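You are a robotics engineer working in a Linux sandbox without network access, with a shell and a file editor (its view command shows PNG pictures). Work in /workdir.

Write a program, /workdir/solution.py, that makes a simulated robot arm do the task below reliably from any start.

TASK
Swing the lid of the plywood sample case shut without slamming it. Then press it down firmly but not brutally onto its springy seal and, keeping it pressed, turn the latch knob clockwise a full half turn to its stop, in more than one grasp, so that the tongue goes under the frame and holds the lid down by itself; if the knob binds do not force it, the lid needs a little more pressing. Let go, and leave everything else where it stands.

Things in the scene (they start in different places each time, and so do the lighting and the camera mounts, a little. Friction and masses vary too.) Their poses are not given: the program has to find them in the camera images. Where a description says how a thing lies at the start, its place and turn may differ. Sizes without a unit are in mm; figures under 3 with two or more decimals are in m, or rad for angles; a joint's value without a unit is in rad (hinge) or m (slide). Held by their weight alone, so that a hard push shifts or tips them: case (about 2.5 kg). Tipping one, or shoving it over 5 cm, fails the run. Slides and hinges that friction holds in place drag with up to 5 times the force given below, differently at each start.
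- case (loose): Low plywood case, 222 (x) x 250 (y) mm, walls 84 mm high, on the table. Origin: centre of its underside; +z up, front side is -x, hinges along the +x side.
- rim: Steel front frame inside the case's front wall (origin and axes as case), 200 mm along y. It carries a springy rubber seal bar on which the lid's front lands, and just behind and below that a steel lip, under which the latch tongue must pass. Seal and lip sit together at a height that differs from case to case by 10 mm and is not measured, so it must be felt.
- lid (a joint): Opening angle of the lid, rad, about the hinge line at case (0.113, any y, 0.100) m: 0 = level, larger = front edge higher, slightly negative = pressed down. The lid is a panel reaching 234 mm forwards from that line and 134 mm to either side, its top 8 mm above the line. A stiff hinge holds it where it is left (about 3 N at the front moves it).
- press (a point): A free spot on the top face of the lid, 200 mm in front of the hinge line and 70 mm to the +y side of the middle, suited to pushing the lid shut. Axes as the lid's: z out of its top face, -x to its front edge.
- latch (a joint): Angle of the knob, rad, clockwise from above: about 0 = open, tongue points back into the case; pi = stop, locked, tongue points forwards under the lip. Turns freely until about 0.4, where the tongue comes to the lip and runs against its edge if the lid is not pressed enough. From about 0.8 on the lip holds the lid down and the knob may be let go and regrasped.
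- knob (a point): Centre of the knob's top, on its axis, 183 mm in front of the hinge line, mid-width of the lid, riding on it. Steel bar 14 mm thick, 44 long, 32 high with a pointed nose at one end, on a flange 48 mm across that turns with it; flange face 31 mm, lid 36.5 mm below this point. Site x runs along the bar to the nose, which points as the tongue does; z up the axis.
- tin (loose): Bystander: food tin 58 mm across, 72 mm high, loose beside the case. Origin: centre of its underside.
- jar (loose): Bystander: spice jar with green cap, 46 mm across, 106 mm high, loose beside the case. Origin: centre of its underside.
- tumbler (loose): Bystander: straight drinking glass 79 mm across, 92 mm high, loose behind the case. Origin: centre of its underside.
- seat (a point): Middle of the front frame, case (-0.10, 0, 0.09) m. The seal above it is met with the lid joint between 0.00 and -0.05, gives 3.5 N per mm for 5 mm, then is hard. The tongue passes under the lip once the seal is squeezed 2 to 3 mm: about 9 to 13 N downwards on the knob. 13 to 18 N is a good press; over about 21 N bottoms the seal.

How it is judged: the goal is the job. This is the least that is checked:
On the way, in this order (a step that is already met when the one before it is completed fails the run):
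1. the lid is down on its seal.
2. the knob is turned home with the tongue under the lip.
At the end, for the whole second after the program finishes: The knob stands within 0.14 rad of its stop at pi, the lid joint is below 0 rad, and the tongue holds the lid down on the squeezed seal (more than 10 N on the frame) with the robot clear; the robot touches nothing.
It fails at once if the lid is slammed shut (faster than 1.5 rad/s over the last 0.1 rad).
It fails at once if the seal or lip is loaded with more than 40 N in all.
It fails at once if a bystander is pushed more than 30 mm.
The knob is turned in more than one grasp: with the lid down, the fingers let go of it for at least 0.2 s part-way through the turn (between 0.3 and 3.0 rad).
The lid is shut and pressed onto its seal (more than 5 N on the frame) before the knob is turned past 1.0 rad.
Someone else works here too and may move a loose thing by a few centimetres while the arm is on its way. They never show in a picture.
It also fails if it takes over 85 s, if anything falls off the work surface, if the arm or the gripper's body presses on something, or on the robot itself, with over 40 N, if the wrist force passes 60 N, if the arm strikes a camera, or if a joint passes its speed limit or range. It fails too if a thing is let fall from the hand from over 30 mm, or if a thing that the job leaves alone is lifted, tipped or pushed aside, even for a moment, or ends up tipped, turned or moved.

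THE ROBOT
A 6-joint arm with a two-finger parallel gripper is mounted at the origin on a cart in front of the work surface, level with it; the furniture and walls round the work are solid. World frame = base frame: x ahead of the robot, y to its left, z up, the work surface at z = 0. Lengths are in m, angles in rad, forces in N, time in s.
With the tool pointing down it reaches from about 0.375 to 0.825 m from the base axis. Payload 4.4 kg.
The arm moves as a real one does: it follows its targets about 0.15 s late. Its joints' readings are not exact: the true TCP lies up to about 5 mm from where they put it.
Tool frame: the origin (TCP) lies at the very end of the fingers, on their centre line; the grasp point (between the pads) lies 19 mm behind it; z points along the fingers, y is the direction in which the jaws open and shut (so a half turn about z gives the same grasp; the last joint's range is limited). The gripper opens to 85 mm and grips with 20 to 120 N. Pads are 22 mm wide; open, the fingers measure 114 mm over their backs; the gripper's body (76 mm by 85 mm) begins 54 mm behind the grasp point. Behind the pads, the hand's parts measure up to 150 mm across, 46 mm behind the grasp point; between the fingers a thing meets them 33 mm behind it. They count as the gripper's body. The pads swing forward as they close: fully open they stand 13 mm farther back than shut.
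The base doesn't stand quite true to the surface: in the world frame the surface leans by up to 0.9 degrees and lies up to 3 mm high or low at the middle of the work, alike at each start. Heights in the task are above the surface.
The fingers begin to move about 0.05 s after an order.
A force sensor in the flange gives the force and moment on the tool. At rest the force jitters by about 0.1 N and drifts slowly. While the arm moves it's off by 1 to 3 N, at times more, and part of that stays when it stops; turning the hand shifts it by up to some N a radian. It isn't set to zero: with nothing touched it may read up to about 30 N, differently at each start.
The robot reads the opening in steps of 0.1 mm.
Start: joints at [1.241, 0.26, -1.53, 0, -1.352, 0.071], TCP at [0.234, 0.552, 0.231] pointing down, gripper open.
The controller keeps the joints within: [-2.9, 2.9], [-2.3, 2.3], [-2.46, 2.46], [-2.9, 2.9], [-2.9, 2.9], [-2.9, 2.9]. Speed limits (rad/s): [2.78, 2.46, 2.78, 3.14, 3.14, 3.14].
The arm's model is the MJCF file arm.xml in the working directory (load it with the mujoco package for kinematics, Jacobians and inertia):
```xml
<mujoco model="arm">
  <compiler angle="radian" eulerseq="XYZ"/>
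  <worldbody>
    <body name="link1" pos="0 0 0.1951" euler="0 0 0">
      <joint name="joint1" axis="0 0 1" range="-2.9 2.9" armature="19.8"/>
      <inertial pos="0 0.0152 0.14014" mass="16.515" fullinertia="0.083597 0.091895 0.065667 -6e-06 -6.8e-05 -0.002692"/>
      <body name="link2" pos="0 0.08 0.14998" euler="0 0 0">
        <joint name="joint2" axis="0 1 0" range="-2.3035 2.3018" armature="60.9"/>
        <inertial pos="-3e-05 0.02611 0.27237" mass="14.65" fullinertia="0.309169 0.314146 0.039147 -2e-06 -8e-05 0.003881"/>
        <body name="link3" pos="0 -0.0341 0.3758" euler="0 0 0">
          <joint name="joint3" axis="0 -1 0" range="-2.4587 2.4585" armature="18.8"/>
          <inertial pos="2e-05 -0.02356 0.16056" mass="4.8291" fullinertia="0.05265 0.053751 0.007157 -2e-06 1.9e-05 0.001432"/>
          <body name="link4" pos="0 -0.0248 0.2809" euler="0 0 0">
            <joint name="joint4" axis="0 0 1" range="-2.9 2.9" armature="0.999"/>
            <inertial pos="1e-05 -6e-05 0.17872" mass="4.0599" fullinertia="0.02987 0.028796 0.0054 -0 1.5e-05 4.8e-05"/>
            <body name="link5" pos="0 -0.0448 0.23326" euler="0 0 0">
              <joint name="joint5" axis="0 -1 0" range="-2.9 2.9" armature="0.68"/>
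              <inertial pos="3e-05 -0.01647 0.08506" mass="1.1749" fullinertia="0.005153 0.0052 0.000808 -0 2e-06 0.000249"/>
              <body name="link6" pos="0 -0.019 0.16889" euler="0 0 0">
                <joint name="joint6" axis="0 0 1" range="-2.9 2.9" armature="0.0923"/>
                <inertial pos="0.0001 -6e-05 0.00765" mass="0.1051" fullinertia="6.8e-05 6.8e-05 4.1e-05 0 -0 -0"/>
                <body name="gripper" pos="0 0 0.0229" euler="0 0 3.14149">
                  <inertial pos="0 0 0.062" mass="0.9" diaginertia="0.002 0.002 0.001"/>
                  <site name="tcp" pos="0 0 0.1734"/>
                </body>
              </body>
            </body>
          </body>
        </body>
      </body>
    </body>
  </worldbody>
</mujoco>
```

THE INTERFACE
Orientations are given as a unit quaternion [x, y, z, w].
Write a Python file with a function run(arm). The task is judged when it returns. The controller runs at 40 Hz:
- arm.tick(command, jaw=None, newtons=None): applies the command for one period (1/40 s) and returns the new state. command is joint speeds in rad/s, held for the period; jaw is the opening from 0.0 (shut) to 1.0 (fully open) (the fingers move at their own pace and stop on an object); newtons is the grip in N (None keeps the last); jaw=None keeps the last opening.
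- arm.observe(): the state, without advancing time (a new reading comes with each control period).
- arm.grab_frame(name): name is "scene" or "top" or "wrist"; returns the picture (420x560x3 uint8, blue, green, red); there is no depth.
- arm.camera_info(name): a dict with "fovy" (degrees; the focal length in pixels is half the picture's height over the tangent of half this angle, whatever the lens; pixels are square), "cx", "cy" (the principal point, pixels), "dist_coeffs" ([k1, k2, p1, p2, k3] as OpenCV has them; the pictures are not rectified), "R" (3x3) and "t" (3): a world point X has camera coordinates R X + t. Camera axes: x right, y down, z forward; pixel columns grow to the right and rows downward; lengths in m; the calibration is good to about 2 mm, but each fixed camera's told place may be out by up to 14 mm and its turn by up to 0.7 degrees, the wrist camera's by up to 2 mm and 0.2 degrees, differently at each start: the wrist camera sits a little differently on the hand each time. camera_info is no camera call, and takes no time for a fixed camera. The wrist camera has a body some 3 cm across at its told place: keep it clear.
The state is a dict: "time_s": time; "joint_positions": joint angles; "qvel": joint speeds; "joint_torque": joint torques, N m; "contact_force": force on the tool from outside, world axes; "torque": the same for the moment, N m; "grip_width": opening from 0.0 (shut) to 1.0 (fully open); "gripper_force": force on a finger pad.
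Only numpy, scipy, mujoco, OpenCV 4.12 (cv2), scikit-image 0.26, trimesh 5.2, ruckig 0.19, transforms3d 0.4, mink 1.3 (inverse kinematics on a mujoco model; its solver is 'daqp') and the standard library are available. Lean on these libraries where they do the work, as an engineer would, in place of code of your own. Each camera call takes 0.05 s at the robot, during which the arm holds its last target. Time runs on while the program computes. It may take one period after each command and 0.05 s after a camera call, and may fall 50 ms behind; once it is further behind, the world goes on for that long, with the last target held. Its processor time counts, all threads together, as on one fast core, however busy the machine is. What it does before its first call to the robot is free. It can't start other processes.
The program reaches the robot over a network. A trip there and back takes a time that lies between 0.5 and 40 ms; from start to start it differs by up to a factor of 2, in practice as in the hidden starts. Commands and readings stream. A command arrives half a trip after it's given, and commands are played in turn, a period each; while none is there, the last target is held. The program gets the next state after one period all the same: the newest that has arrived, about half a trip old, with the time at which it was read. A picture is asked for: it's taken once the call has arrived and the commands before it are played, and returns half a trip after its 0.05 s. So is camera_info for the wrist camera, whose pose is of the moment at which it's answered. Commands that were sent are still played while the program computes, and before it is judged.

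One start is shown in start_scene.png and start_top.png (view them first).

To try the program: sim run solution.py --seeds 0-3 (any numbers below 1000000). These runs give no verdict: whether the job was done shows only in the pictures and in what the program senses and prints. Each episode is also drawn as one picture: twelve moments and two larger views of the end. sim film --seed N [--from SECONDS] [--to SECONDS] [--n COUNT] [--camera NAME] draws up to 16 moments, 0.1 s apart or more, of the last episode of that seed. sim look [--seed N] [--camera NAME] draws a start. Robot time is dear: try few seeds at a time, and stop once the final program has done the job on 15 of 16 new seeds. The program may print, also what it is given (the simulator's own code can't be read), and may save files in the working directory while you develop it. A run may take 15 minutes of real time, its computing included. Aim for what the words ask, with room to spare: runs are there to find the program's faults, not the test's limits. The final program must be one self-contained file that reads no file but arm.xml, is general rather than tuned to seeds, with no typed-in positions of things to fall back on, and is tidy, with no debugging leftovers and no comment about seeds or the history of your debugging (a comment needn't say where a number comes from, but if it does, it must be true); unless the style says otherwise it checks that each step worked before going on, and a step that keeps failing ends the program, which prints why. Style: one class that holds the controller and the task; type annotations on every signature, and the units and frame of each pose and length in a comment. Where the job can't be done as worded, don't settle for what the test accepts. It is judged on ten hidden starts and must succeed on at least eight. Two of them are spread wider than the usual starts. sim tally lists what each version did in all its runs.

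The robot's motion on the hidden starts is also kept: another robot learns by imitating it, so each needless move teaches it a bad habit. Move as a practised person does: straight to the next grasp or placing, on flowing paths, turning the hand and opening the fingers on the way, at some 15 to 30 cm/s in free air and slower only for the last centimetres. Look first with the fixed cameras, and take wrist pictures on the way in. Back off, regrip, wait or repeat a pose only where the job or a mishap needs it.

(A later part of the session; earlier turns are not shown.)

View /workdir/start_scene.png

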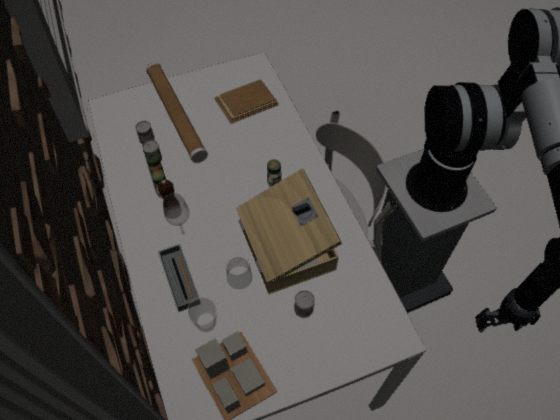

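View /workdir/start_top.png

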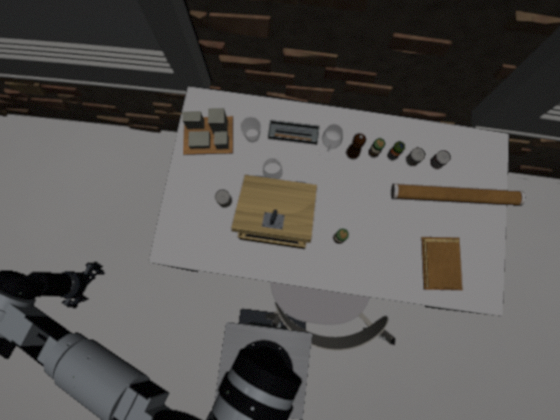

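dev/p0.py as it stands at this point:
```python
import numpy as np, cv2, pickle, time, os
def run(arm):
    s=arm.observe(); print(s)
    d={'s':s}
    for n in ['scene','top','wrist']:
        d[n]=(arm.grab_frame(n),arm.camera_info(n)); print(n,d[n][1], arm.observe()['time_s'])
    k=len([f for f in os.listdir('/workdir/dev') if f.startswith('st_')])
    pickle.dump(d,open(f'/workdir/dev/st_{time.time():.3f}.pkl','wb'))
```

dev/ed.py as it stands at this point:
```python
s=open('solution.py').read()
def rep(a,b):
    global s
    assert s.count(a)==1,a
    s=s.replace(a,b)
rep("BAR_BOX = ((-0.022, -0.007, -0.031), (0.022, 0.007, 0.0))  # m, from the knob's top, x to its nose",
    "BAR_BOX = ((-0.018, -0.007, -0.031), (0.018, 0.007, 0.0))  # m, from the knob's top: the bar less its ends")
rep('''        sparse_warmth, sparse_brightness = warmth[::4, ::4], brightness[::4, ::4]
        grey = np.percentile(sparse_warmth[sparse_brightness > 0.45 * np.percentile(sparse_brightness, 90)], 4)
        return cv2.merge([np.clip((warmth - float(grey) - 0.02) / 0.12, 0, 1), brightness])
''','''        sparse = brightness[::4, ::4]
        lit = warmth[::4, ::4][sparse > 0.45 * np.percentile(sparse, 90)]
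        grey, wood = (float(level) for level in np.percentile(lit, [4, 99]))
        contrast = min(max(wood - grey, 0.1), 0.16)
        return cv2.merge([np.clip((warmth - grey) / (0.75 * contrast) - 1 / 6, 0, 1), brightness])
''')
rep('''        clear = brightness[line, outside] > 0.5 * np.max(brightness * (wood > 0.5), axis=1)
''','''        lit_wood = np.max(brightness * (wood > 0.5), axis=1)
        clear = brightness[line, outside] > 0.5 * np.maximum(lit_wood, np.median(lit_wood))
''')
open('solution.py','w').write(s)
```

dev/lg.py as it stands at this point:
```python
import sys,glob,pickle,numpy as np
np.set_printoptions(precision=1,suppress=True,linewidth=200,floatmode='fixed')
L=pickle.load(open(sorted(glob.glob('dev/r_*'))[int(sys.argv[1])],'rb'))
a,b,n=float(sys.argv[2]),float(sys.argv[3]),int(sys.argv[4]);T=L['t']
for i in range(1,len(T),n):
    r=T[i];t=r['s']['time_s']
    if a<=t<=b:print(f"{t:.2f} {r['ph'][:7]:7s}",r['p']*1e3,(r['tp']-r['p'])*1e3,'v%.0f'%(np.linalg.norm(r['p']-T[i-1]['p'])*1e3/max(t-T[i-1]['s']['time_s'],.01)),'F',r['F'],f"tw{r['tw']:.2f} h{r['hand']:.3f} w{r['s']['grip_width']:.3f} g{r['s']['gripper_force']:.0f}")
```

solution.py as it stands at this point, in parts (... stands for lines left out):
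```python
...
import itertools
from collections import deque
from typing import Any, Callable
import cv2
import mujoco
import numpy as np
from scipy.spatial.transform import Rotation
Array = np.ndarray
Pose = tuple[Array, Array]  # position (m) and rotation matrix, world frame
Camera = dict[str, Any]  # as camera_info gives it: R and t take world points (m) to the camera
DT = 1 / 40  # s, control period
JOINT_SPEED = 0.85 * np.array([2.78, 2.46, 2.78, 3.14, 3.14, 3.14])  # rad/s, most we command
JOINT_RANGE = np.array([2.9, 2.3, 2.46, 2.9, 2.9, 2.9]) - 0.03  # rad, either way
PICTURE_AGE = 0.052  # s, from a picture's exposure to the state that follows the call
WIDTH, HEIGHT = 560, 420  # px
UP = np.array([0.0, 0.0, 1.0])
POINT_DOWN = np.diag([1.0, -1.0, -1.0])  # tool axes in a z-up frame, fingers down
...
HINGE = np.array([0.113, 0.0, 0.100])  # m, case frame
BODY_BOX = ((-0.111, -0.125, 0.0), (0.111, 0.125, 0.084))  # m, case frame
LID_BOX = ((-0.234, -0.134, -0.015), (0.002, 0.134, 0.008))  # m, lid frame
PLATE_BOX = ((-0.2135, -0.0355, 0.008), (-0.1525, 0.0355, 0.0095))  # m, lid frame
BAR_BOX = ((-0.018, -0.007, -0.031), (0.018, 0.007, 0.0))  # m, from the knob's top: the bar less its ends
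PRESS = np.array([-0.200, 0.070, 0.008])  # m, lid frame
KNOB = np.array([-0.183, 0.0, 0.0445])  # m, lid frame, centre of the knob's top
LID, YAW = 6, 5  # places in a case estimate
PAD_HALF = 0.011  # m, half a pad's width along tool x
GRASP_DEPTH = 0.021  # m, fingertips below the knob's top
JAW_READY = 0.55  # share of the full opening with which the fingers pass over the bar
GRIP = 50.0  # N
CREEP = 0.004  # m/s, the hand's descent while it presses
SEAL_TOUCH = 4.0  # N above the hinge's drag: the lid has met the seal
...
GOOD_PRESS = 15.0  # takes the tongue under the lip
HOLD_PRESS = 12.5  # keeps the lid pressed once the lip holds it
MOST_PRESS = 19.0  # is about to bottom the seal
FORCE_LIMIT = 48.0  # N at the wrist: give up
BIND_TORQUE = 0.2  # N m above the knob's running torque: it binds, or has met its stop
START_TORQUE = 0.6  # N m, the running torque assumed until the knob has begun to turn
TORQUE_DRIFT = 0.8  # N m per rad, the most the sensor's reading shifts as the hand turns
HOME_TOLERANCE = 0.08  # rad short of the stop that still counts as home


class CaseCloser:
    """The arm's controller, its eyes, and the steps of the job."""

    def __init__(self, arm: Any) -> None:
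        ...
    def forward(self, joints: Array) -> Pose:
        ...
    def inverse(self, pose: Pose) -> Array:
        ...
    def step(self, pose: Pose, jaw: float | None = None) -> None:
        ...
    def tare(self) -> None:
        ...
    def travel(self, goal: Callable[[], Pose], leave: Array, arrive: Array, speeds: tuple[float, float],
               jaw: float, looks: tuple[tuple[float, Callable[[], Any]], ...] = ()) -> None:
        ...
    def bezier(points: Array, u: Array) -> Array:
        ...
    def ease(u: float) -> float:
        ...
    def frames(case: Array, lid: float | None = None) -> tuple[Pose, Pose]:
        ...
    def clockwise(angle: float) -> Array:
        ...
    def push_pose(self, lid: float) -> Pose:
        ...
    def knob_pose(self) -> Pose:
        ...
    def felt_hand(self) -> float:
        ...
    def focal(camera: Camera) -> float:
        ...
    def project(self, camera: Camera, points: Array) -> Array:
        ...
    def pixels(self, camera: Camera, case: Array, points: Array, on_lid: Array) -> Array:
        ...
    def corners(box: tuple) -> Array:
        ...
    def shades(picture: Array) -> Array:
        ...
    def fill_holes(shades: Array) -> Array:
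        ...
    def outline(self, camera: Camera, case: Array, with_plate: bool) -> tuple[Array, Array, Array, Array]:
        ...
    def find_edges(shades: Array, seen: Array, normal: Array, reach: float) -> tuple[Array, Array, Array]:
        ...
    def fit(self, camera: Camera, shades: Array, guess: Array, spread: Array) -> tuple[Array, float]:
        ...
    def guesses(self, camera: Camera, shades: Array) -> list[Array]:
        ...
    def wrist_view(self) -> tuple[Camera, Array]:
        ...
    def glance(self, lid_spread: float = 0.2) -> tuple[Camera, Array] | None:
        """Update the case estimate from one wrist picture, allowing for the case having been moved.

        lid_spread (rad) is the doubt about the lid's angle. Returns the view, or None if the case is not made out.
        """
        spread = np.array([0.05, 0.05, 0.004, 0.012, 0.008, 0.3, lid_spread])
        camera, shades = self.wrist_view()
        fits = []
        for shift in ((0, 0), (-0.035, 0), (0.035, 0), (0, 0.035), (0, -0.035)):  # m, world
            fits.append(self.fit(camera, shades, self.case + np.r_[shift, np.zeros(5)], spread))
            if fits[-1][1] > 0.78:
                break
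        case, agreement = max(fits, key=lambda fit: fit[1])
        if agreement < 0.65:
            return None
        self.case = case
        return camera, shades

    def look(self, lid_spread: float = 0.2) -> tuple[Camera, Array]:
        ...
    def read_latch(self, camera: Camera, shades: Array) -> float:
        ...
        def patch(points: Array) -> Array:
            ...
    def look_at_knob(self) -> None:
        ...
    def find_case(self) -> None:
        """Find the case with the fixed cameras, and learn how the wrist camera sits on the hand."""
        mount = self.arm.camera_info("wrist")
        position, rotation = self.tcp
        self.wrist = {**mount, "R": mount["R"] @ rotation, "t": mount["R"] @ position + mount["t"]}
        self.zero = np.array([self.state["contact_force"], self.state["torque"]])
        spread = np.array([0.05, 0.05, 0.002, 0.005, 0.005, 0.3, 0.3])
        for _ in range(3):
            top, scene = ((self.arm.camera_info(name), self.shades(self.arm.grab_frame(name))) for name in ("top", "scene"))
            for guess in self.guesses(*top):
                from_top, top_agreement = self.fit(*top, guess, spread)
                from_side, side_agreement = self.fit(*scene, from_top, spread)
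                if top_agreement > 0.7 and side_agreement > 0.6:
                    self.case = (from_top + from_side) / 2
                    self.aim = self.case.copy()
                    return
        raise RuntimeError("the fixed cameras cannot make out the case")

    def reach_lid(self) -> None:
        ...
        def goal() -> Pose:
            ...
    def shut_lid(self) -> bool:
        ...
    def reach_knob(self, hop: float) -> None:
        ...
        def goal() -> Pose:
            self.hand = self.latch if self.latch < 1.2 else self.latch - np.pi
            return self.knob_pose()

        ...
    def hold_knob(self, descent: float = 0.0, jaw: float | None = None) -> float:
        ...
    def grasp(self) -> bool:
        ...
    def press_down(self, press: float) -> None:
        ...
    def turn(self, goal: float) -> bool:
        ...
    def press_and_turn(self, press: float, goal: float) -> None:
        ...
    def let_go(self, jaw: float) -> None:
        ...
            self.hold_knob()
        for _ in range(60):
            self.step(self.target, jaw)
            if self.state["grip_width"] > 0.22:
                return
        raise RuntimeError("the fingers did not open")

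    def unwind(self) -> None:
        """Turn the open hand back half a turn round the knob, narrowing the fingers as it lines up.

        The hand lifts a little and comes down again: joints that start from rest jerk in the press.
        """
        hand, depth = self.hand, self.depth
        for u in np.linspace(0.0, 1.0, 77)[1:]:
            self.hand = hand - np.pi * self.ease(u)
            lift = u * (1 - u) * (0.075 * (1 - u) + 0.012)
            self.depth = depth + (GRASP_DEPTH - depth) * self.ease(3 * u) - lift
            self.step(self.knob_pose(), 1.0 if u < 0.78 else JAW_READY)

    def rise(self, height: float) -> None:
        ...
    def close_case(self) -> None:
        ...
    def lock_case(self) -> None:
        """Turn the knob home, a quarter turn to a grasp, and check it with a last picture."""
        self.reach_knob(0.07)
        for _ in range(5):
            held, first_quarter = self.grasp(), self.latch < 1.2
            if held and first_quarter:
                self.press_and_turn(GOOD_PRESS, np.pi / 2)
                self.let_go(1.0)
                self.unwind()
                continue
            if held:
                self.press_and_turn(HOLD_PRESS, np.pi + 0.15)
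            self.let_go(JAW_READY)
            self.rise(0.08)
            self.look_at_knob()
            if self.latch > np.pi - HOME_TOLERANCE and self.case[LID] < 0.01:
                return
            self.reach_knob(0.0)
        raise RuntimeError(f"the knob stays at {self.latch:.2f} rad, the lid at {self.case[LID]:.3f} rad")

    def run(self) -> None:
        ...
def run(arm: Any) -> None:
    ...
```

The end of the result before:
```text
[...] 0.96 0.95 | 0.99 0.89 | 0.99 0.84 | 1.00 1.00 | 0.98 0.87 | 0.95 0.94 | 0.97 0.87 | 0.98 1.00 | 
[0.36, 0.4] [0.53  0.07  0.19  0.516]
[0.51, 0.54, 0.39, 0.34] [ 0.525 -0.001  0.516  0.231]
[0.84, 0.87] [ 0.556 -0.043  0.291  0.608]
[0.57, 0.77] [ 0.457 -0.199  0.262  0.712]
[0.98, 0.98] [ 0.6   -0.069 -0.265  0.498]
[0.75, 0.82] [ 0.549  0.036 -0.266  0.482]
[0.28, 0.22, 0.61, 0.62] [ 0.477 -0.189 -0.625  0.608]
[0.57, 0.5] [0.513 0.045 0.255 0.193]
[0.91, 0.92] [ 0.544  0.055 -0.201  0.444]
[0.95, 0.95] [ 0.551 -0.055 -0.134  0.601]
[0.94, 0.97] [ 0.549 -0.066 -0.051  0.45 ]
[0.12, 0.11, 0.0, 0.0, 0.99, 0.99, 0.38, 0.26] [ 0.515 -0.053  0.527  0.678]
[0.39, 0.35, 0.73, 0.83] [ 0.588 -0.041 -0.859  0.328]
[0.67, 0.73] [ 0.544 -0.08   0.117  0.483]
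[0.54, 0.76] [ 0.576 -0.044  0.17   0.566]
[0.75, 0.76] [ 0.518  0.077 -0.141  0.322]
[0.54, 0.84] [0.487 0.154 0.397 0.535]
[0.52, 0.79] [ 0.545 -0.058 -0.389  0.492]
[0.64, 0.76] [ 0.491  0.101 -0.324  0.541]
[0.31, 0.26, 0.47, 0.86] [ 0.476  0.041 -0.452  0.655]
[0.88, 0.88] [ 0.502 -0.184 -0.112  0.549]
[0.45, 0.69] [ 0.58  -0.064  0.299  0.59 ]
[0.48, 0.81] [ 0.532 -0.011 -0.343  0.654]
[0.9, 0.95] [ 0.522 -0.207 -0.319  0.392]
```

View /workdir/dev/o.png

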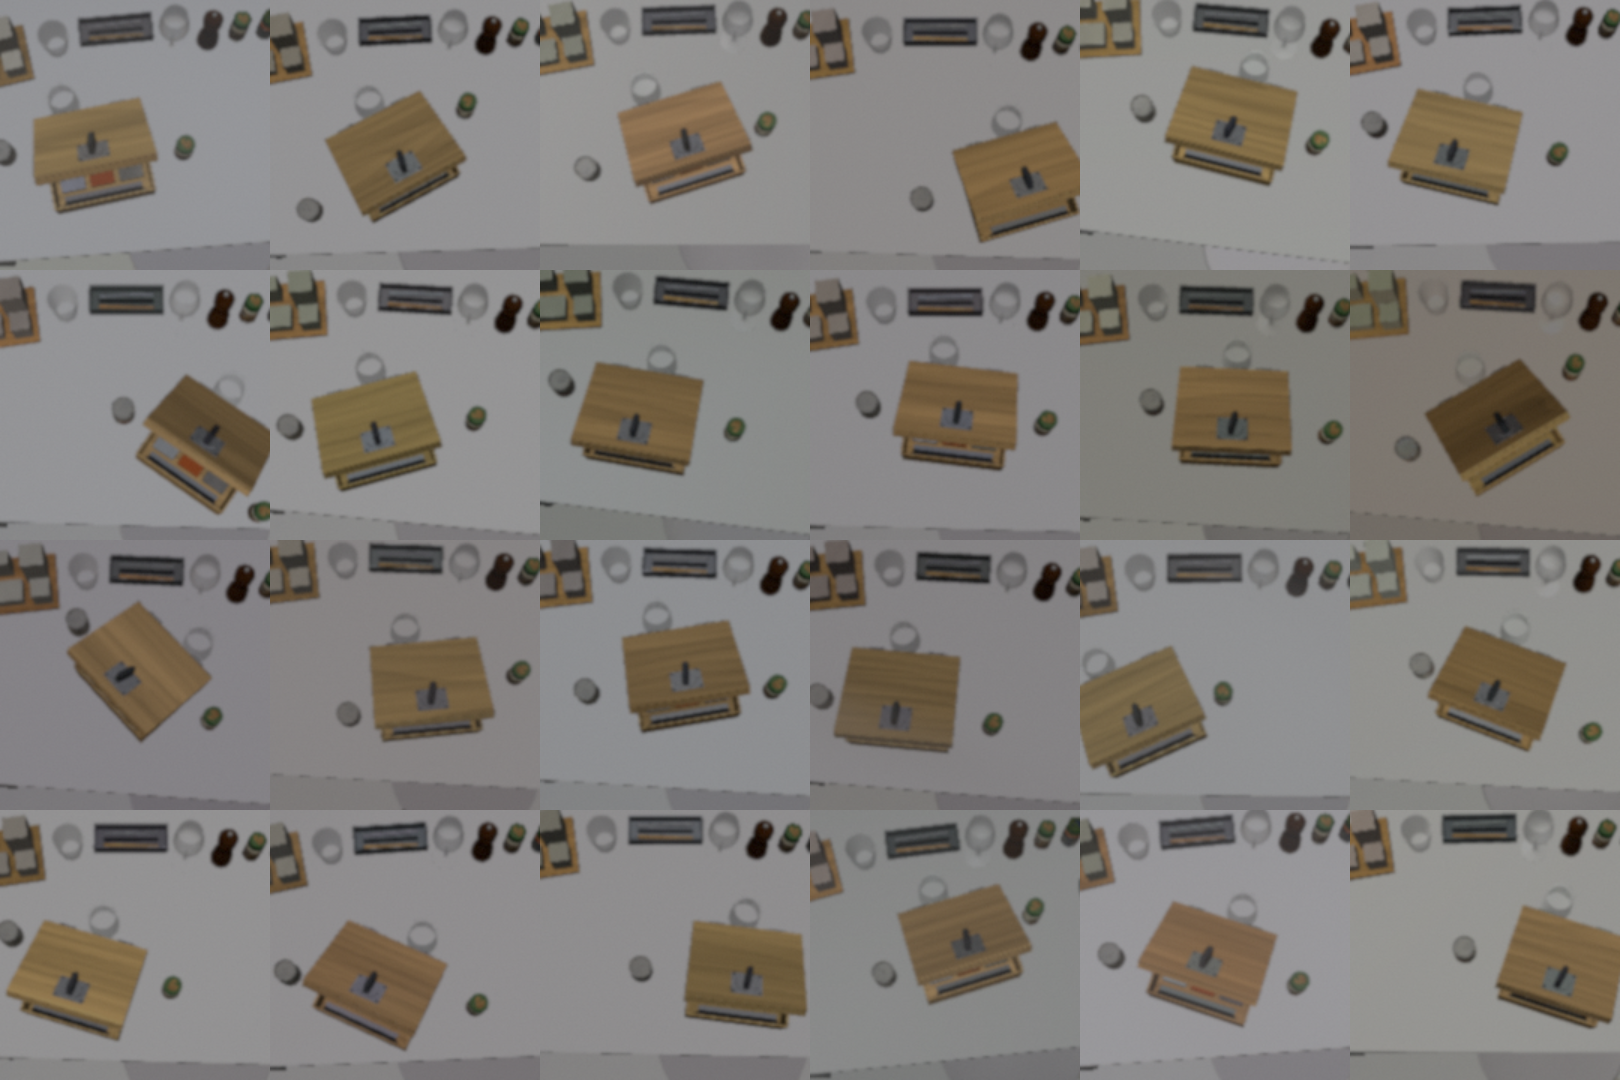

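```bash
cd /workdir; sim run dev/p0.py --seeds 100,101,103,106,107,111,112,119 | grep -c ran; cat > dev/t11.py <<'E'
import sys,glob,pickle,numpy as np,cv2
sys.path.insert(0,'.');import solution as S
np.set_printoptions(precision=3,suppress=True,linewidth=200)
C=S.CaseCloser.__new__(S.CaseCloser);sp=np.array([0.05, 0.05, 0.002, 0.005, 0.005, 0.3, 0.3]);T=[]
for f in sorted(glob.glob('dev/st_*'))[8:]:
    d=pickle.load(open(f,'rb'));top=(d['top'][1],C.shades(d['top'][0]));sc=(d['scene'][1],C.shades(d['scene'][0]));print();R=[]
    for g in C.guesses(*top):
        a=C.fit(*top,g,sp);b=C.fit(*sc,a[0],sp);I=[0,1,5,6];print(g[I],a[0][I],'%.2f'%a[1],b[0][I],'%.2f'%b[1]);R.append((a,b))
    a,b=max(R,key=lambda r:r[0][1]+r[1][1])
    for n,(cam,sh),e in(('top',top,a[0]),('scene',sc,b[0])):
        o=cv2.resize(cv2.convertScaleAbs(d[n][0],alpha=1.5),None,fx=2.5,fy=2.5);uv=C.outline(cam,e,True)[2]
        for q in uv:cv2.circle(o,tuple(np.round((q+.5)*2.5-.5).astype(int)),1,(0,0,255),-1)
        T.append(cv2.getRectSubPix(o,(400,400),tuple(map(float,uv.mean(0)*2.5))))
cv2.imwrite('dev/o.png',np.vstack([np.hstack(T[i:i+4]) for i in range(0,16,4)]))
E
python dev/t11.py
```

View /workdir/dev/o.png

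```text
8

[0.551 0.007 0.461 0.4  ] [0.548 0.013 0.451 0.423] 0.98 [0.554 0.01  0.458 0.407] 0.98
[0.551 0.007 0.461 0.8  ] [0.548 0.013 0.451 0.428] 0.98 [0.554 0.01  0.458 0.407] 0.98

[0.564 0.061 0.105 0.4  ] [0.552 0.055 0.105 0.708] 0.84 [0.55  0.068 0.103 0.725] 0.94
[0.564 0.061 0.105 0.8  ] [0.552 0.055 0.105 0.713] 0.89 [0.55  0.068 0.103 0.725] 0.94

[ 0.501 -0.185  0.31   0.4  ] [ 0.489 -0.168  0.292  0.669] 0.97 [ 0.486 -0.205  0.267  0.666] 0.91
[ 0.501 -0.185  0.31   0.8  ] [ 0.489 -0.168  0.293  0.672] 0.97 [ 0.486 -0.205  0.266  0.666] 0.91

[ 0.509 -0.211  0.833  0.4  ] [ 0.514 -0.205  0.946  0.073] 0.27 [ 0.521 -0.204  0.954  0.169] 0.44
[ 0.509 -0.211  0.833  0.8  ] [ 0.516 -0.203  0.994  0.743] 0.22 [ 0.52  -0.204  0.952  0.418] 0.42
[ 0.509 -0.211 -0.738  0.4  ] [ 0.501 -0.201 -0.619  0.718] 0.98 [ 0.5   -0.208 -0.612  0.731] 0.94
[ 0.509 -0.211 -0.738  0.8  ] [ 0.5   -0.201 -0.62   0.721] 0.99 [ 0.5   -0.208 -0.612  0.732] 0.94

[0.523 0.06  0.315 0.4  ] [0.524 0.059 0.327 0.507] 0.94 [0.535 0.06  0.337 0.49 ] 0.97
[0.523 0.06  0.315 0.8  ] [0.523 0.059 0.327 0.511] 0.95 [0.535 0.06  0.337 0.49 ] 0.97

[0.63  0.029 0.78  0.4  ] [0.624 0.001 0.782 0.095] 0.41 [ 0.64  -0.011  0.761  0.182] 0.29
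[0.63  0.029 0.78  0.8  ] [0.623 0.003 0.776 0.505] 0.35 [ 0.641 -0.011  0.767  0.319] 0.27
[ 0.63   0.029 -0.791  0.4  ] [ 0.621  0.02  -0.781  0.352] 0.96 [ 0.62  -0.009 -0.781  0.361] 0.98
[ 0.63   0.029 -0.791  0.8  ] [ 0.621  0.02  -0.78   0.356] 0.97 [ 0.62  -0.009 -0.781  0.361] 0.98

[ 1.257 -0.171 -0.054  0.4  ] [ 1.257 -0.171 -0.054  0.4  ] 0.00 [ 1.24  -0.178 -0.015  0.259] 0.09
[ 1.257 -0.171 -0.054  0.8  ] [ 1.257 -0.171 -0.054  0.8  ] 0.00 [ 1.241 -0.208 -0.019  0.826] 0.13
[ 0.552 -0.046  0.574  0.4  ] [ 0.541 -0.035  0.587  0.649] 0.94 [ 0.539 -0.015  0.594  0.622] 0.99
[ 0.552 -0.046  0.574  0.8  ] [ 0.541 -0.036  0.584  0.65 ] 0.98 [ 0.539 -0.015  0.594  0.623] 0.99
[ 0.552 -0.046 -0.997  0.4  ] [ 0.542 -0.01  -0.975  0.357] 0.37 [ 0.519 -0.011 -0.993  0.127] 0.31
[ 0.552 -0.046 -0.997  0.8  ] [ 0.542 -0.01  -0.967  0.597] 0.34 [ 0.52  -0.011 -0.982  0.401] 0.26

[0.519 0.069 0.972 0.4  ] [0.507 0.043 1.046 0.258] 0.32 [0.5   0.046 1.089 0.271] 0.17
[0.519 0.069 0.972 0.8  ] [0.505 0.045 1.04  0.986] 0.29 [0.516 0.037 1.08  0.942] 0.14
[ 0.519  0.069 -0.598  0.4  ] [ 0.499  0.068 -0.505  0.311] 0.55 [ 0.476  0.043 -0.497  0.661] 0.90
[ 0.519  0.069 -0.598  0.8  ] [ 0.497  0.066 -0.501  0.65 ] 0.99 [ 0.476  0.042 -0.497  0.661] 0.90
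```

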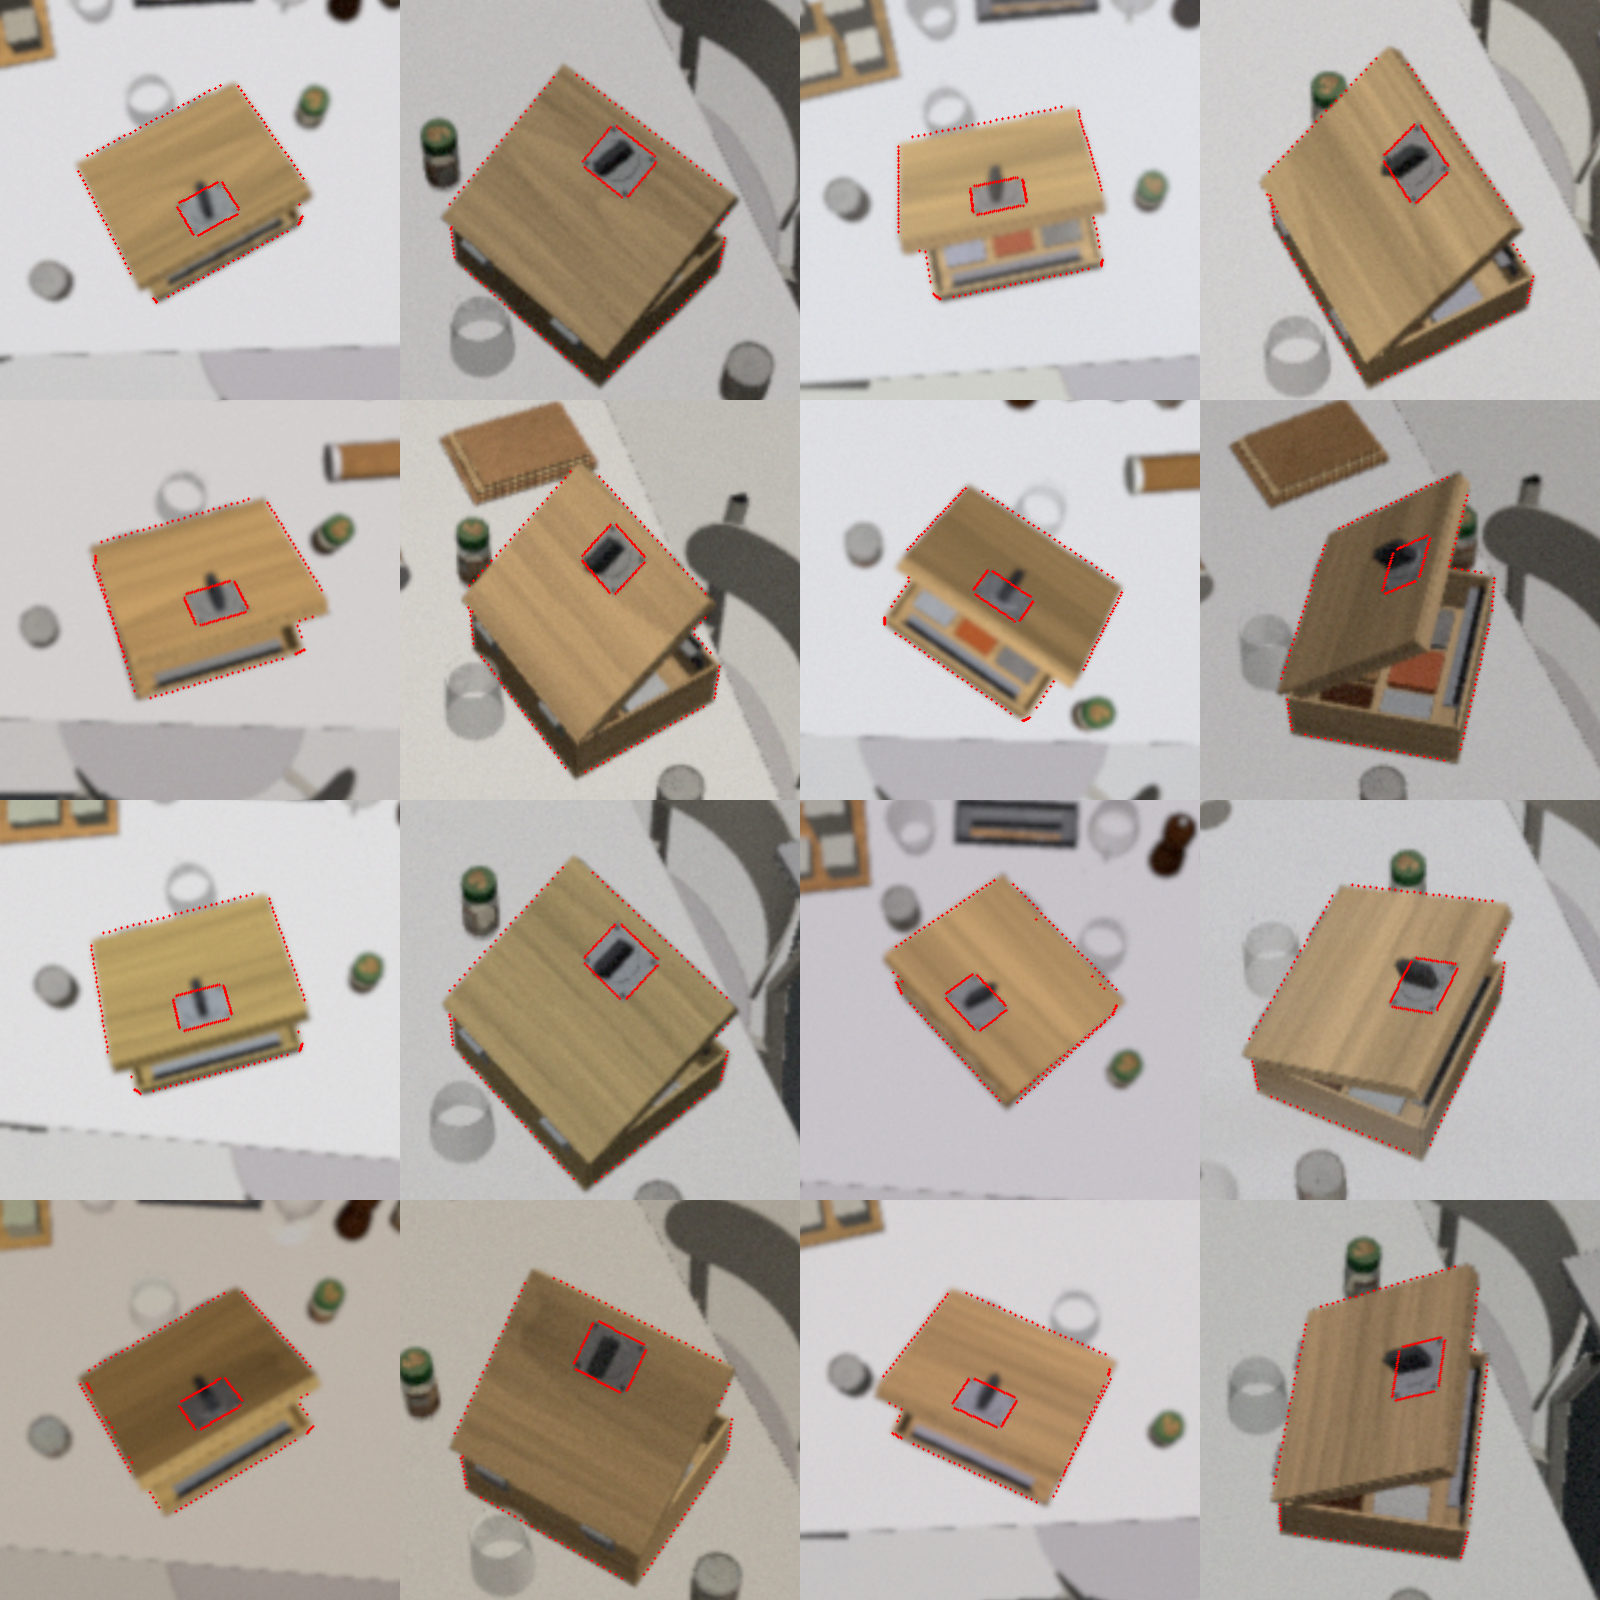

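```bash
cd /workdir; cat > dev/ed.py <<'E'
s=open('solution.py').read()
def rep(a,b):
    global s
    assert s.count(a)==1,a
    s=s.replace(a,b)
rep("if top_agreement > 0.7 and side_agreement > 0.6:","if top_agreement + side_agreement > 1.4:")
rep("self.latch if self.latch < 1.2 else","self.latch if self.latch < LIP_HOLDS else")
rep("HOME_TOLERANCE = 0.08","LIP_HOLDS = 0.9  # rad, the knob may be let go beyond this\nHOME_TOLERANCE = 0.08")
rep('''            held, first_quarter = self.grasp(), self.latch < 1.2
            if held and first_quarter:
                self.press_and_turn(GOOD_PRESS, np.pi / 2)
''','''            held = self.grasp()
            if held and self.latch < LIP_HOLDS:
                self.press_and_turn(GOOD_PRESS, self.regrasp_angle())
''')
rep('''    def unwind(''','''    def regrasp_angle(self) -> float:
        """Latch angle for the regrasp: half way, unless the last joint would then run out of range."""
        at_zero, most = self.joints[5] - self.hand, JOINT_RANGE[5] - 0.15
        return max(float(np.clip(np.pi / 2, np.pi - most - at_zero, most - at_zero)), LIP_HOLDS)

    def unwind(''')
rep("if fits[-1][1] > 0.78:","if fits[-1][1] > 0.85:")
open('solution.py','w').write(s)
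E
python dev/ed.py; python dev/mk.py "GOOD_PRESS = 15.0=>GOOD_PRESS = 3.0" "SEAL_TOUCH = 4.0=>SEAL_TOUCH = 2.0" "(0.16, self.glance)=>(0.16, lambda: (self.glance(), self.case.__iadd__(np.array([.03,-.025,0,0,0,.12,0]))))" "self.hold_knob(CREEP, 0.0)=>self.hold_knob(CREEP*(self.latch>1), 0.0)"; sim run dev/dbg.py --seeds 106,112 | grep -v -e drawn -e printed; python dev/lg.py -1 1.9 3.9 3;python dev/lg.py -1 7 10 3
```

```text
seed 106: ran (17.11 s, 0.06 s of it while the program computed)
  peaks (forces smoothed over 0.04 s; joint_speed as a share of its limit): {'wrist_N': 23.36, 'joint_speed': 0.78}
       fit 0.0 [ 0.5136 -0.2053  0.0001 -0.0009 -0.0001  0.9424  0.1305] 0.28
       fit 0.0 [ 0.5208 -0.2042  0.0002 -0.0016 -0.0003  0.951   0.2462] 0.49
       fit 0.0 [ 0.5166 -0.2032  0.     -0.0003  0.0001  0.9954  0.7407] 0.22
       fit 0.0 [ 0.5204 -0.2039  0.     -0.0018 -0.0001  0.9525  0.4167] 0.41
       fit 0.0 [ 0.5007 -0.2009 -0.0013  0.0002 -0.0002 -0.6189  0.7183] 0.99
       fit 0.0 [ 0.5004 -0.2079 -0.002   0.0023 -0.0012 -0.6124  0.731 ] 0.96
       fit 2.63 [ 0.4985 -0.1947 -0.0041  0.0112 -0.0013 -0.6274  0.7353] 0.9
       fit 3.09 [ 0.4988 -0.1893 -0.0046  0.0143 -0.0011 -0.6194  0.7373] 1.0
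    shut_lid    t=5.99 F=[-2.4 -0.   5.7] tw=-0.02 latch=0.000 drag=3.4 depth=21.0 net=0..0 maxF=6 maxtw=0.03 w=0.000 True
       fit 6.82 [ 0.5004 -0.1905 -0.005   0.0103 -0.0039 -0.6187 -0.0231] 0.92
    reach_knob  t=7.42 F=[-0.5  0.9 -0.2] tw=-0.01 latch=0.017 drag=3.4 depth=21.0 net=0..0 maxF=15 maxtw=0.00 w=0.550 
    grasp       t=7.79 F=[-0.4  4.2  8.3] tw=-0.28 latch=0.017 drag=3.4 depth=21.0 net=-4..5 maxF=9 maxtw=0.00 w=0.151 True
    press_down  t=7.82 F=[-0.9  3.3  8.4] tw=-0.29 latch=0.017 drag=3.4 depth=21.1 net=5..5 maxF=9 maxtw=-0.29 w=0.151 
    turn        t=9.89 F=[ -1.5  -1.3 -14.2] tw=0.30 latch=1.573 drag=3.4 depth=21.1 net=-18..5 maxF=15 maxtw=0.49 w=0.151 True
    let_go      t=10.09 F=[-1.9 -2.8 -4.5] tw=-0.04 latch=1.573 drag=3.4 depth=21.1 net=-17..-17 maxF=14 maxtw=0.29 w=0.220 
    grasp       t=12.37 F=[-1.3  3.4 15.7] tw=0.24 latch=1.573 drag=3.4 depth=22.5 net=-4..12 maxF=16 maxtw=0.24 w=0.151 True
    press_down  t=12.39 F=[-1.1  3.3 16.9] tw=0.23 latch=1.573 drag=3.4 depth=22.6 net=13..13 maxF=17 maxtw=0.23 w=0.151 
    turn        t=14.64 F=[-4.8  5.8 19.6] tw=0.56 latch=3.176 drag=3.4 depth=22.6 net=14..16 maxF=22 maxtw=0.56 w=0.151 False
    let_go      t=14.84 F=[ 1.2 -1.4  6.5] tw=0.25 latch=3.176 drag=3.4 depth=22.6 net=15..15 maxF=21 maxtw=0.74 w=0.220 
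    rise        t=15.72 F=[ 3.  -3.6 -0.9] tw=0.02 latch=3.176 drag=3.4 depth=22.6 net=0..0 maxF=6 maxtw=0.04 w=0.550 
       fit 15.72 [ 0.5013 -0.1908 -0.0046  0.0104 -0.006  -0.6294 -0.0299] 0.93
    Latched: the knob is seen at 3.13 rad, the lid at -0.030 rad.
seed 112: ran (16.19 s, 0.12 s of it while the program computed)
  peaks (forces smoothed over 0.04 s; joint_speed as a share of its limit): {'wrist_N': 24.44, 'joint_speed': 0.78}
       fit 0.0 [ 0.6239  0.0011  0.      0.0008 -0.0005  0.7816  0.0946] 0.4
       fit 0.0 [ 0.6403 -0.0108  0.0001  0.0006 -0.0006  0.7602  0.1771] 0.28
       fit 0.0 [ 0.623   0.0027  0.     -0.0008 -0.      0.7759  0.5035] 0.35
       fit 0.0 [ 0.6408 -0.0109  0.0001 -0.0005 -0.0001  0.7705  0.6082] 0.27
       fit 0.0 [ 0.6212  0.0202 -0.0004  0.0017 -0.0006 -0.7804  0.3528] 0.97
       fit 0.0 [ 0.6205 -0.0091 -0.0015  0.0019 -0.0003 -0.78    0.3618] 0.98
       fit 2.15 [ 0.6093 -0.0056 -0.002   0.001  -0.0024 -0.8107  0.3709] 0.98
       fit 2.62 [ 0.6106 -0.0001 -0.0028  0.0083 -0.0021 -0.803   0.3806] 0.81
       fit 2.62 [ 0.6105 -0.0001 -0.0028  0.008  -0.002  -0.803   0.3806] 0.81
       fit 2.62 [ 0.668  -0.0655 -0.002   0.0013 -0.0023 -0.7958  0.3548] 0.14
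       fit 2.62 [ 0.6106 -0.0001 -0.0028  0.0085 -0.002  -0.8027  0.3807] 0.81
       fit 2.62 [ 0.6683 -0.066  -0.002   0.001  -0.0023 -0.7972  0.3526] 0.13
    shut_lid    t=5.28 F=[ 1.9 -4.1  7.1] tw=-0.00 latch=0.000 drag=3.8 depth=21.0 net=0..0 maxF=8 maxtw=0.04 w=0.000 True
       fit 6.11 [ 0.6093  0.0005 -0.0046  0.0069 -0.005  -0.7915 -0.0439] 0.97
    reach_knob  t=6.71 F=[-0.1 -0.5  0.2] tw=-0.02 latch=0.096 drag=3.8 depth=21.0 net=0..0 maxF=12 maxtw=-0.00 w=0.550 
    grasp       t=7.08 F=[-1.7  0.7 10.1] tw=-0.17 latch=0.096 drag=3.8 depth=21.0 net=-4..6 maxF=10 maxtw=0.01 w=0.152 True
    press_down  t=7.11 F=[-1.6 -0.1  9.4] tw=-0.18 latch=0.096 drag=3.8 depth=21.1 net=6..6 maxF=10 maxtw=-0.18 w=0.152 
    turn        t=9.11 F=[  1.9   2.3 -17. ] tw=-0.00 latch=1.572 drag=3.8 depth=21.1 net=-21..6 maxF=17 maxtw=0.31 w=0.152 True
    let_go      t=9.31 F=[-0.3  1.9 -6.1] tw=-0.24 latch=1.572 drag=3.8 depth=21.1 net=-21..-20 maxF=17 maxtw=0.00 w=0.222 
    grasp       t=11.58 F=[-3.9  5.  16.4] tw=0.16 latch=1.572 drag=3.8 depth=22.5 net=-4..12 maxF=18 maxtw=0.32 w=0.152 True
    press_down  t=11.61 F=[-3.   5.4 18.8] tw=0.15 latch=1.572 drag=3.8 depth=22.6 net=14..14 maxF=20 maxtw=0.15 w=0.152 
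    turn        t=13.73 F=[-9.5  8.5 20.3] tw=0.17 latch=3.165 drag=3.8 depth=22.6 net=14..16 maxF=24 maxtw=0.23 w=0.152 False
    let_go      t=13.93 F=[-3.9  1.7  6.9] tw=-0.09 latch=3.165 drag=3.8 depth=22.6 net=15..15 maxF=24 maxtw=0.37 w=0.222 
    rise        t=14.81 F=[-0.  -1.6 -0.2] tw=-0.30 latch=3.165 drag=3.8 depth=22.6 net=0..0 maxF=3 maxtw=-0.28 w=0.550 
       fit 14.81 [ 0.6094  0.0005 -0.0026  0.007  -0.0084 -0.793  -0.0528] 0.96
    Latched: the knob is seen at 3.13 rad, the lid at -0.053 rad.
2 run
1.93 reach_l [391.5 203.9 340.0] [ 19.4 -45.6   1.6] v302 F [ 2.0 -0.2  0.5] tw0.06 h-1.126 w0.000 g0
2.01 reach_l [399.8 182.9 340.9] [ 20.4 -45.1   2.3] v302 F [2.4 0.1 0.6] tw0.07 h-1.064 w0.000 g0
2.08 reach_l [407.5 161.6 341.0] [ 22.0 -44.3   3.5] v301 F [ 2.7 -0.4  0.2] tw0.05 h-0.998 w0.000 g0
2.16 reach_l [415.7 140.7 342.8] [ 23.1 -44.0   2.5] v300 F [ 1.9 -0.9  0.6] tw0.06 h-0.932 w0.000 g0
2.23 reach_l [424.8 120.3 345.5] [ 23.1 -44.2   0.2] v300 F [ 2.4 -0.7  1.0] tw0.06 h-0.865 w0.000 g0
2.31 reach_l [434.3 100.0 347.6] [ 22.9 -44.4  -2.1] v300 F [ 1.8 -1.6  0.1] tw0.06 h-0.793 w0.000 g0
2.38 reach_l [443.3  79.5 348.5] [ 23.0 -44.5  -3.7] v298 F [ 2.6 -0.9  0.6] tw0.06 h-0.716 w0.000 g0
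2.46 reach_l [451.7  58.9 348.2] [ 23.6 -44.5  -4.9] v296 F [ 3.0 -1.6  0.5] tw0.06 h-0.636 w0.000 g0
2.53 reach_l [459.6  38.2 347.3] [ 24.7 -44.3  -6.1] v294 F [ 3.0 -1.9  0.9] tw0.07 h-0.552 w0.000 g0
2.61 reach_l [467.3  17.7 345.9] [ 27.8 -49.1  -8.6] v295 F [ 3.0 -1.6  0.2] tw0.06 h-0.467 w0.000 g0
2.77 reach_l [487.3 -27.2 340.8] [ 25.2 -39.8 -11.5] v303 F [ 3.2 -3.1  0.4] tw0.05 h-0.233 w0.000 g0
2.84 reach_l [494.1 -43.2 336.8] [ 33.2 -48.3 -14.4] v228 F [ 2.9 -3.2  0.2] tw0.05 h-0.131 w0.000 g0
2.92 reach_l [503.8 -62.2 333.3] [ 34.7 -50.6 -19.8] v322 F [ 2.1 -1.4  0.8] tw0.05 h-0.071 w0.000 g0
2.99 reach_l [516.9 -85.8 329.3] [ 29.5 -44.4 -26.5] v374 F [ 3.2 -3.2  1.0] tw0.05 h-0.032 w0.000 g0
3.07 reach_l [ 530.0 -108.3  321.5] [ 22.1 -37.2 -34.3] v356 F [ 3.7 -4.4  2.0] tw0.06 h-0.004 w0.000 g0
3.22 reach_l [ 546.2 -142.7  293.2] [  3.2  -3.3 -15.8] v283 F [ 4.1 -4.2  0.8] tw0.05 h-0.045 w0.000 g0
3.29 reach_l [ 548.3 -149.7  281.5] [-7.3 12.3 -8.2] v133 F [ 3.7 -5.0 -0.8] tw0.06 h-0.085 w0.000 g0
3.37 reach_l [ 548.6 -148.8  276.3] [-12.3  14.8  -9.8] v74 F [ 4.1 -4.3  0.4] tw0.06 h-0.076 w0.000 g0
3.44 reach_l [ 543.5 -143.9  272.3] [-10.3  11.7 -13.3] v122 F [ 4.7 -4.5  0.1] tw0.06 h-0.052 w0.000 g0
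3.52 reach_l [ 537.3 -138.8  268.7] [ -6.4   8.1 -16.4] v108 F [ 3.7 -3.7  0.4] tw0.06 h-0.033 w0.000 g0
3.59 reach_l [ 533.2 -135.6  265.1] [ -4.0   6.0 -18.2] v76 F [ 3.2 -4.0  0.8] tw0.06 h-0.019 w0.000 g0
3.67 reach_l [ 531.2 -133.4  260.2] [ -3.0   4.7 -16.6] v81 F [ 3.2 -3.6  1.1] tw0.05 h-0.010 w0.000 g0
3.74 shut_li [ 529.8 -131.6  254.0] [ -4.0   4.7 -12.9] v86 F [ 0.1  0.3 -0.1] tw-0.00 h-0.005 w0.000 g0
3.82 shut_li [ 528.5 -130.0  248.9] [ -5.0   4.8 -10.4] v69 F [-0.0 -0.0 -0.4] tw0.00 h-0.002 w0.000 g0
3.89 shut_li [ 526.9 -128.2  244.2] [-5.5  4.6 -8.3] v74 F [ 0.6 -0.3 -0.3] tw-0.01 h-0.001 w0.000 g0
7.04 reach_k [ 439.9 -148.3  136.8] [  1.8  -1.5 -13.7] v142 F [-0.5  0.0 -0.5] tw-0.02 h0.011 w0.550 g0
7.12 reach_k [ 439.5 -149.4  128.3] [ 2.2 -0.7 -8.5] v103 F [ 0.1 -0.2 -0.1] tw-0.01 h0.015 w0.550 g0
7.19 reach_k [ 439.7 -150.4  122.3] [ 2.2  0.2 -4.7] v71 F [-0.6  0.1 -0.2] tw-0.01 h0.017 w0.550 g0
7.27 reach_k [ 440.0 -151.1  118.6] [ 1.9  0.8 -2.7] v40 F [-0.3  0.2 -0.5] tw-0.01 h0.019 w0.550 g0
7.34 reach_k [ 440.6 -151.5  116.9] [ 1.3  1.2 -2.2] v19 F [-0.7  0.5 -0.2] tw-0.01 h0.019 w0.550 g0
7.42 reach_k [ 441.4 -151.4  116.1] [ 0.5  1.1 -2.1] v14 F [-0.5  0.9 -0.2] tw-0.01 h0.019 w0.550 g0
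7.49 grasp   [ 442.1 -151.1  115.6] [-0.2  0.8 -1.6] v11 F [ 0.2  0.1 -0.3] tw0.00 h0.018 w0.550 g0
7.57 grasp   [ 442.4 -150.8  115.3] [-0.5  0.5 -1.3] v6 F [ 0.1  0.0 -0.1] tw-0.01 h0.017 w0.438 g0
7.64 grasp   [ 442.6 -150.6  115.1] [-0.7  0.3 -1.2] v3 F [ 0.0 -0.2  0.2] tw0.00 h0.017 w0.307 g0
7.72 grasp   [ 442.5 -150.8  115.1] [-0.6  0.5 -1.2] v9 F [-3.6 -5.0  2.4] tw-0.05 h0.017 w0.176 g9
7.79 grasp   [ 442.6 -150.9  115.2] [-0.7  0.6 -1.2] v1 F [-0.4  4.2  8.3] tw-0.28 h0.017 w0.151 g52
7.87 turn    [ 442.6 -150.9  115.2] [-0.7  0.6 -1.3] v0 F [-1.2  2.2  8.0] tw-0.30 h0.017 w0.151 g52
7.94 turn    [ 442.6 -150.9  115.2] [-0.7  0.6 -1.3] v0 F [-1.5  2.1  8.1] tw-0.26 h0.018 w0.151 g52
8.02 turn    [ 442.6 -150.9  115.2] [-0.7  0.6 -1.3] v0 F [-1.8  1.9  8.0] tw0.15 h0.032 w0.151 g52
8.09 turn    [ 442.6 -150.9  115.2] [-0.7  0.6 -1.3] v0 F [-1.8  1.3  8.0] tw0.32 h0.068 w0.151 g52
8.17 turn    [ 442.6 -150.9  115.2] [-0.7  0.6 -1.3] v0 F [-1.9  0.7  8.2] tw0.31 h0.130 w0.151 g52
8.24 turn    [ 442.6 -150.9  115.2] [-0.7  0.6 -1.3] v0 F [-2.5  0.0  8.2] tw0.29 h0.205 w0.151 g52
8.32 turn    [ 442.6 -150.9  115.2] [-0.7  0.6 -1.3] v0 F [-3.2 -1.5  8.1] tw0.29 h0.273 w0.151 g52
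8.39 turn    [ 442.6 -150.9  115.2] [-0.7  0.6 -1.3] v0 F [-3.6 -2.0  8.0] tw0.28 h0.324 w0.151 g52
8.47 turn    [ 442.6 -150.9  115.2] [-0.7  0.6 -1.3] v0 F [-4.3 -2.7  8.6] tw0.28 h0.359 w0.151 g52
8.54 turn    [ 442.6 -150.9  115.2] [-0.7  0.6 -1.3] v0 F [-4.4 -3.6  8.0] tw0.27 h0.386 w0.151 g52
8.62 turn    [ 442.6 -150.9  115.2] [-0.7  0.6 -1.3] v0 F [-5.1 -4.2  8.0] tw0.28 h0.411 w0.151 g52
8.69 turn    [ 442.6 -150.9  115.2] [-0.6  0.6 -1.3] v0 F [-5.6 -3.7  8.2] tw0.27 h0.434 w0.151 g52
8.77 turn    [ 442.6 -150.9  115.2] [-0.6  0.6 -1.3] v0 F [-5.5 -4.3  8.5] tw0.27 h0.457 w0.151 g52
8.84 turn    [ 442.6 -150.9  115.2] [-0.6  0.6 -1.3] v0 F [-6.0 -5.0  8.6] tw0.28 h0.479 w0.151 g52
8.92 turn    [ 442.6 -150.9  115.2] [-0.6  0.6 -1.3] v0 F [-5.9 -5.1  8.1] tw0.27 h0.502 w0.151 g52
8.99 turn    [ 442.6 -150.9  115.2] [-0.6  0.6 -1.3] v0 F [-6.0 -4.7  7.8] tw0.26 h0.529 w0.151 g52
9.07 turn    [ 442.6 -150.9  115.2] [-0.6  0.6 -1.3] v0 F [-7.0 -6.0  7.9] tw0.30 h0.569 w0.151 g52
9.14 turn    [ 442.6 -150.9  115.2] [-0.6  0.6 -1.3] v0 F [-6.6 -6.2  6.4] tw0.34 h0.626 w0.151 g52
9.22 turn    [ 442.6 -150.9  115.1] [-0.6  0.6 -1.3] v1 F [-4.5 -4.5  2.2] tw0.42 h0.703 w0.151 g51
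9.29 turn    [ 442.6 -150.9  115.1] [-0.6  0.6 -1.3] v1 F [-2.4 -2.4 -3.9] tw0.41 h0.800 w0.151 g50
9.37 turn    [ 442.5 -150.9  115.1] [-0.6  0.5 -1.2] v1 F [ -1.3  -1.1 -10.1] tw0.39 h0.905 w0.151 g49
9.44 turn    [ 442.5 -150.8  114.9] [-0.6  0.5 -1.1] v4 F [ -0.1  -1.4 -14.1] tw0.44 h1.015 w0.151 g49
9.52 turn    [ 442.4 -150.8  114.7] [-0.5  0.5 -0.8] v3 F [  0.1  -0.4 -10.3] tw0.38 h1.125 w0.151 g50
9.59 turn    [ 442.4 -150.8  114.6] [-0.4  0.5 -0.8] v1 F [ -0.1  -1.0 -11.6] tw0.35 h1.227 w0.151 g49
9.67 turn    [ 442.3 -150.8  114.6] [-0.4  0.5 -0.7] v1 F [  0.3  -1.2 -14.1] tw0.32 h1.318 w0.151 g49
9.74 turn    [ 442.3 -150.8  114.6] [-0.4  0.5 -0.7] v0 F [ -0.4  -1.3 -14.5] tw0.32 h1.396 w0.151 g49
9.82 turn    [ 442.3 -150.8  114.5] [-0.3  0.5 -0.7] v0 F [ -0.5  -0.6 -14.3] tw0.30 h1.459 w0.151 g49
9.89 turn    [ 442.2 -150.8  114.5] [-0.3  0.5 -0.7] v0 F [ -1.5  -1.3 -14.2] tw0.30 h1.507 w0.151 g49
9.97 let_go  [ 442.2 -150.8  114.5] [-0.3  0.5 -0.7] v0 F [ -0.7  -1.2 -14.0] tw0.28 h1.541 w0.151 g49
```

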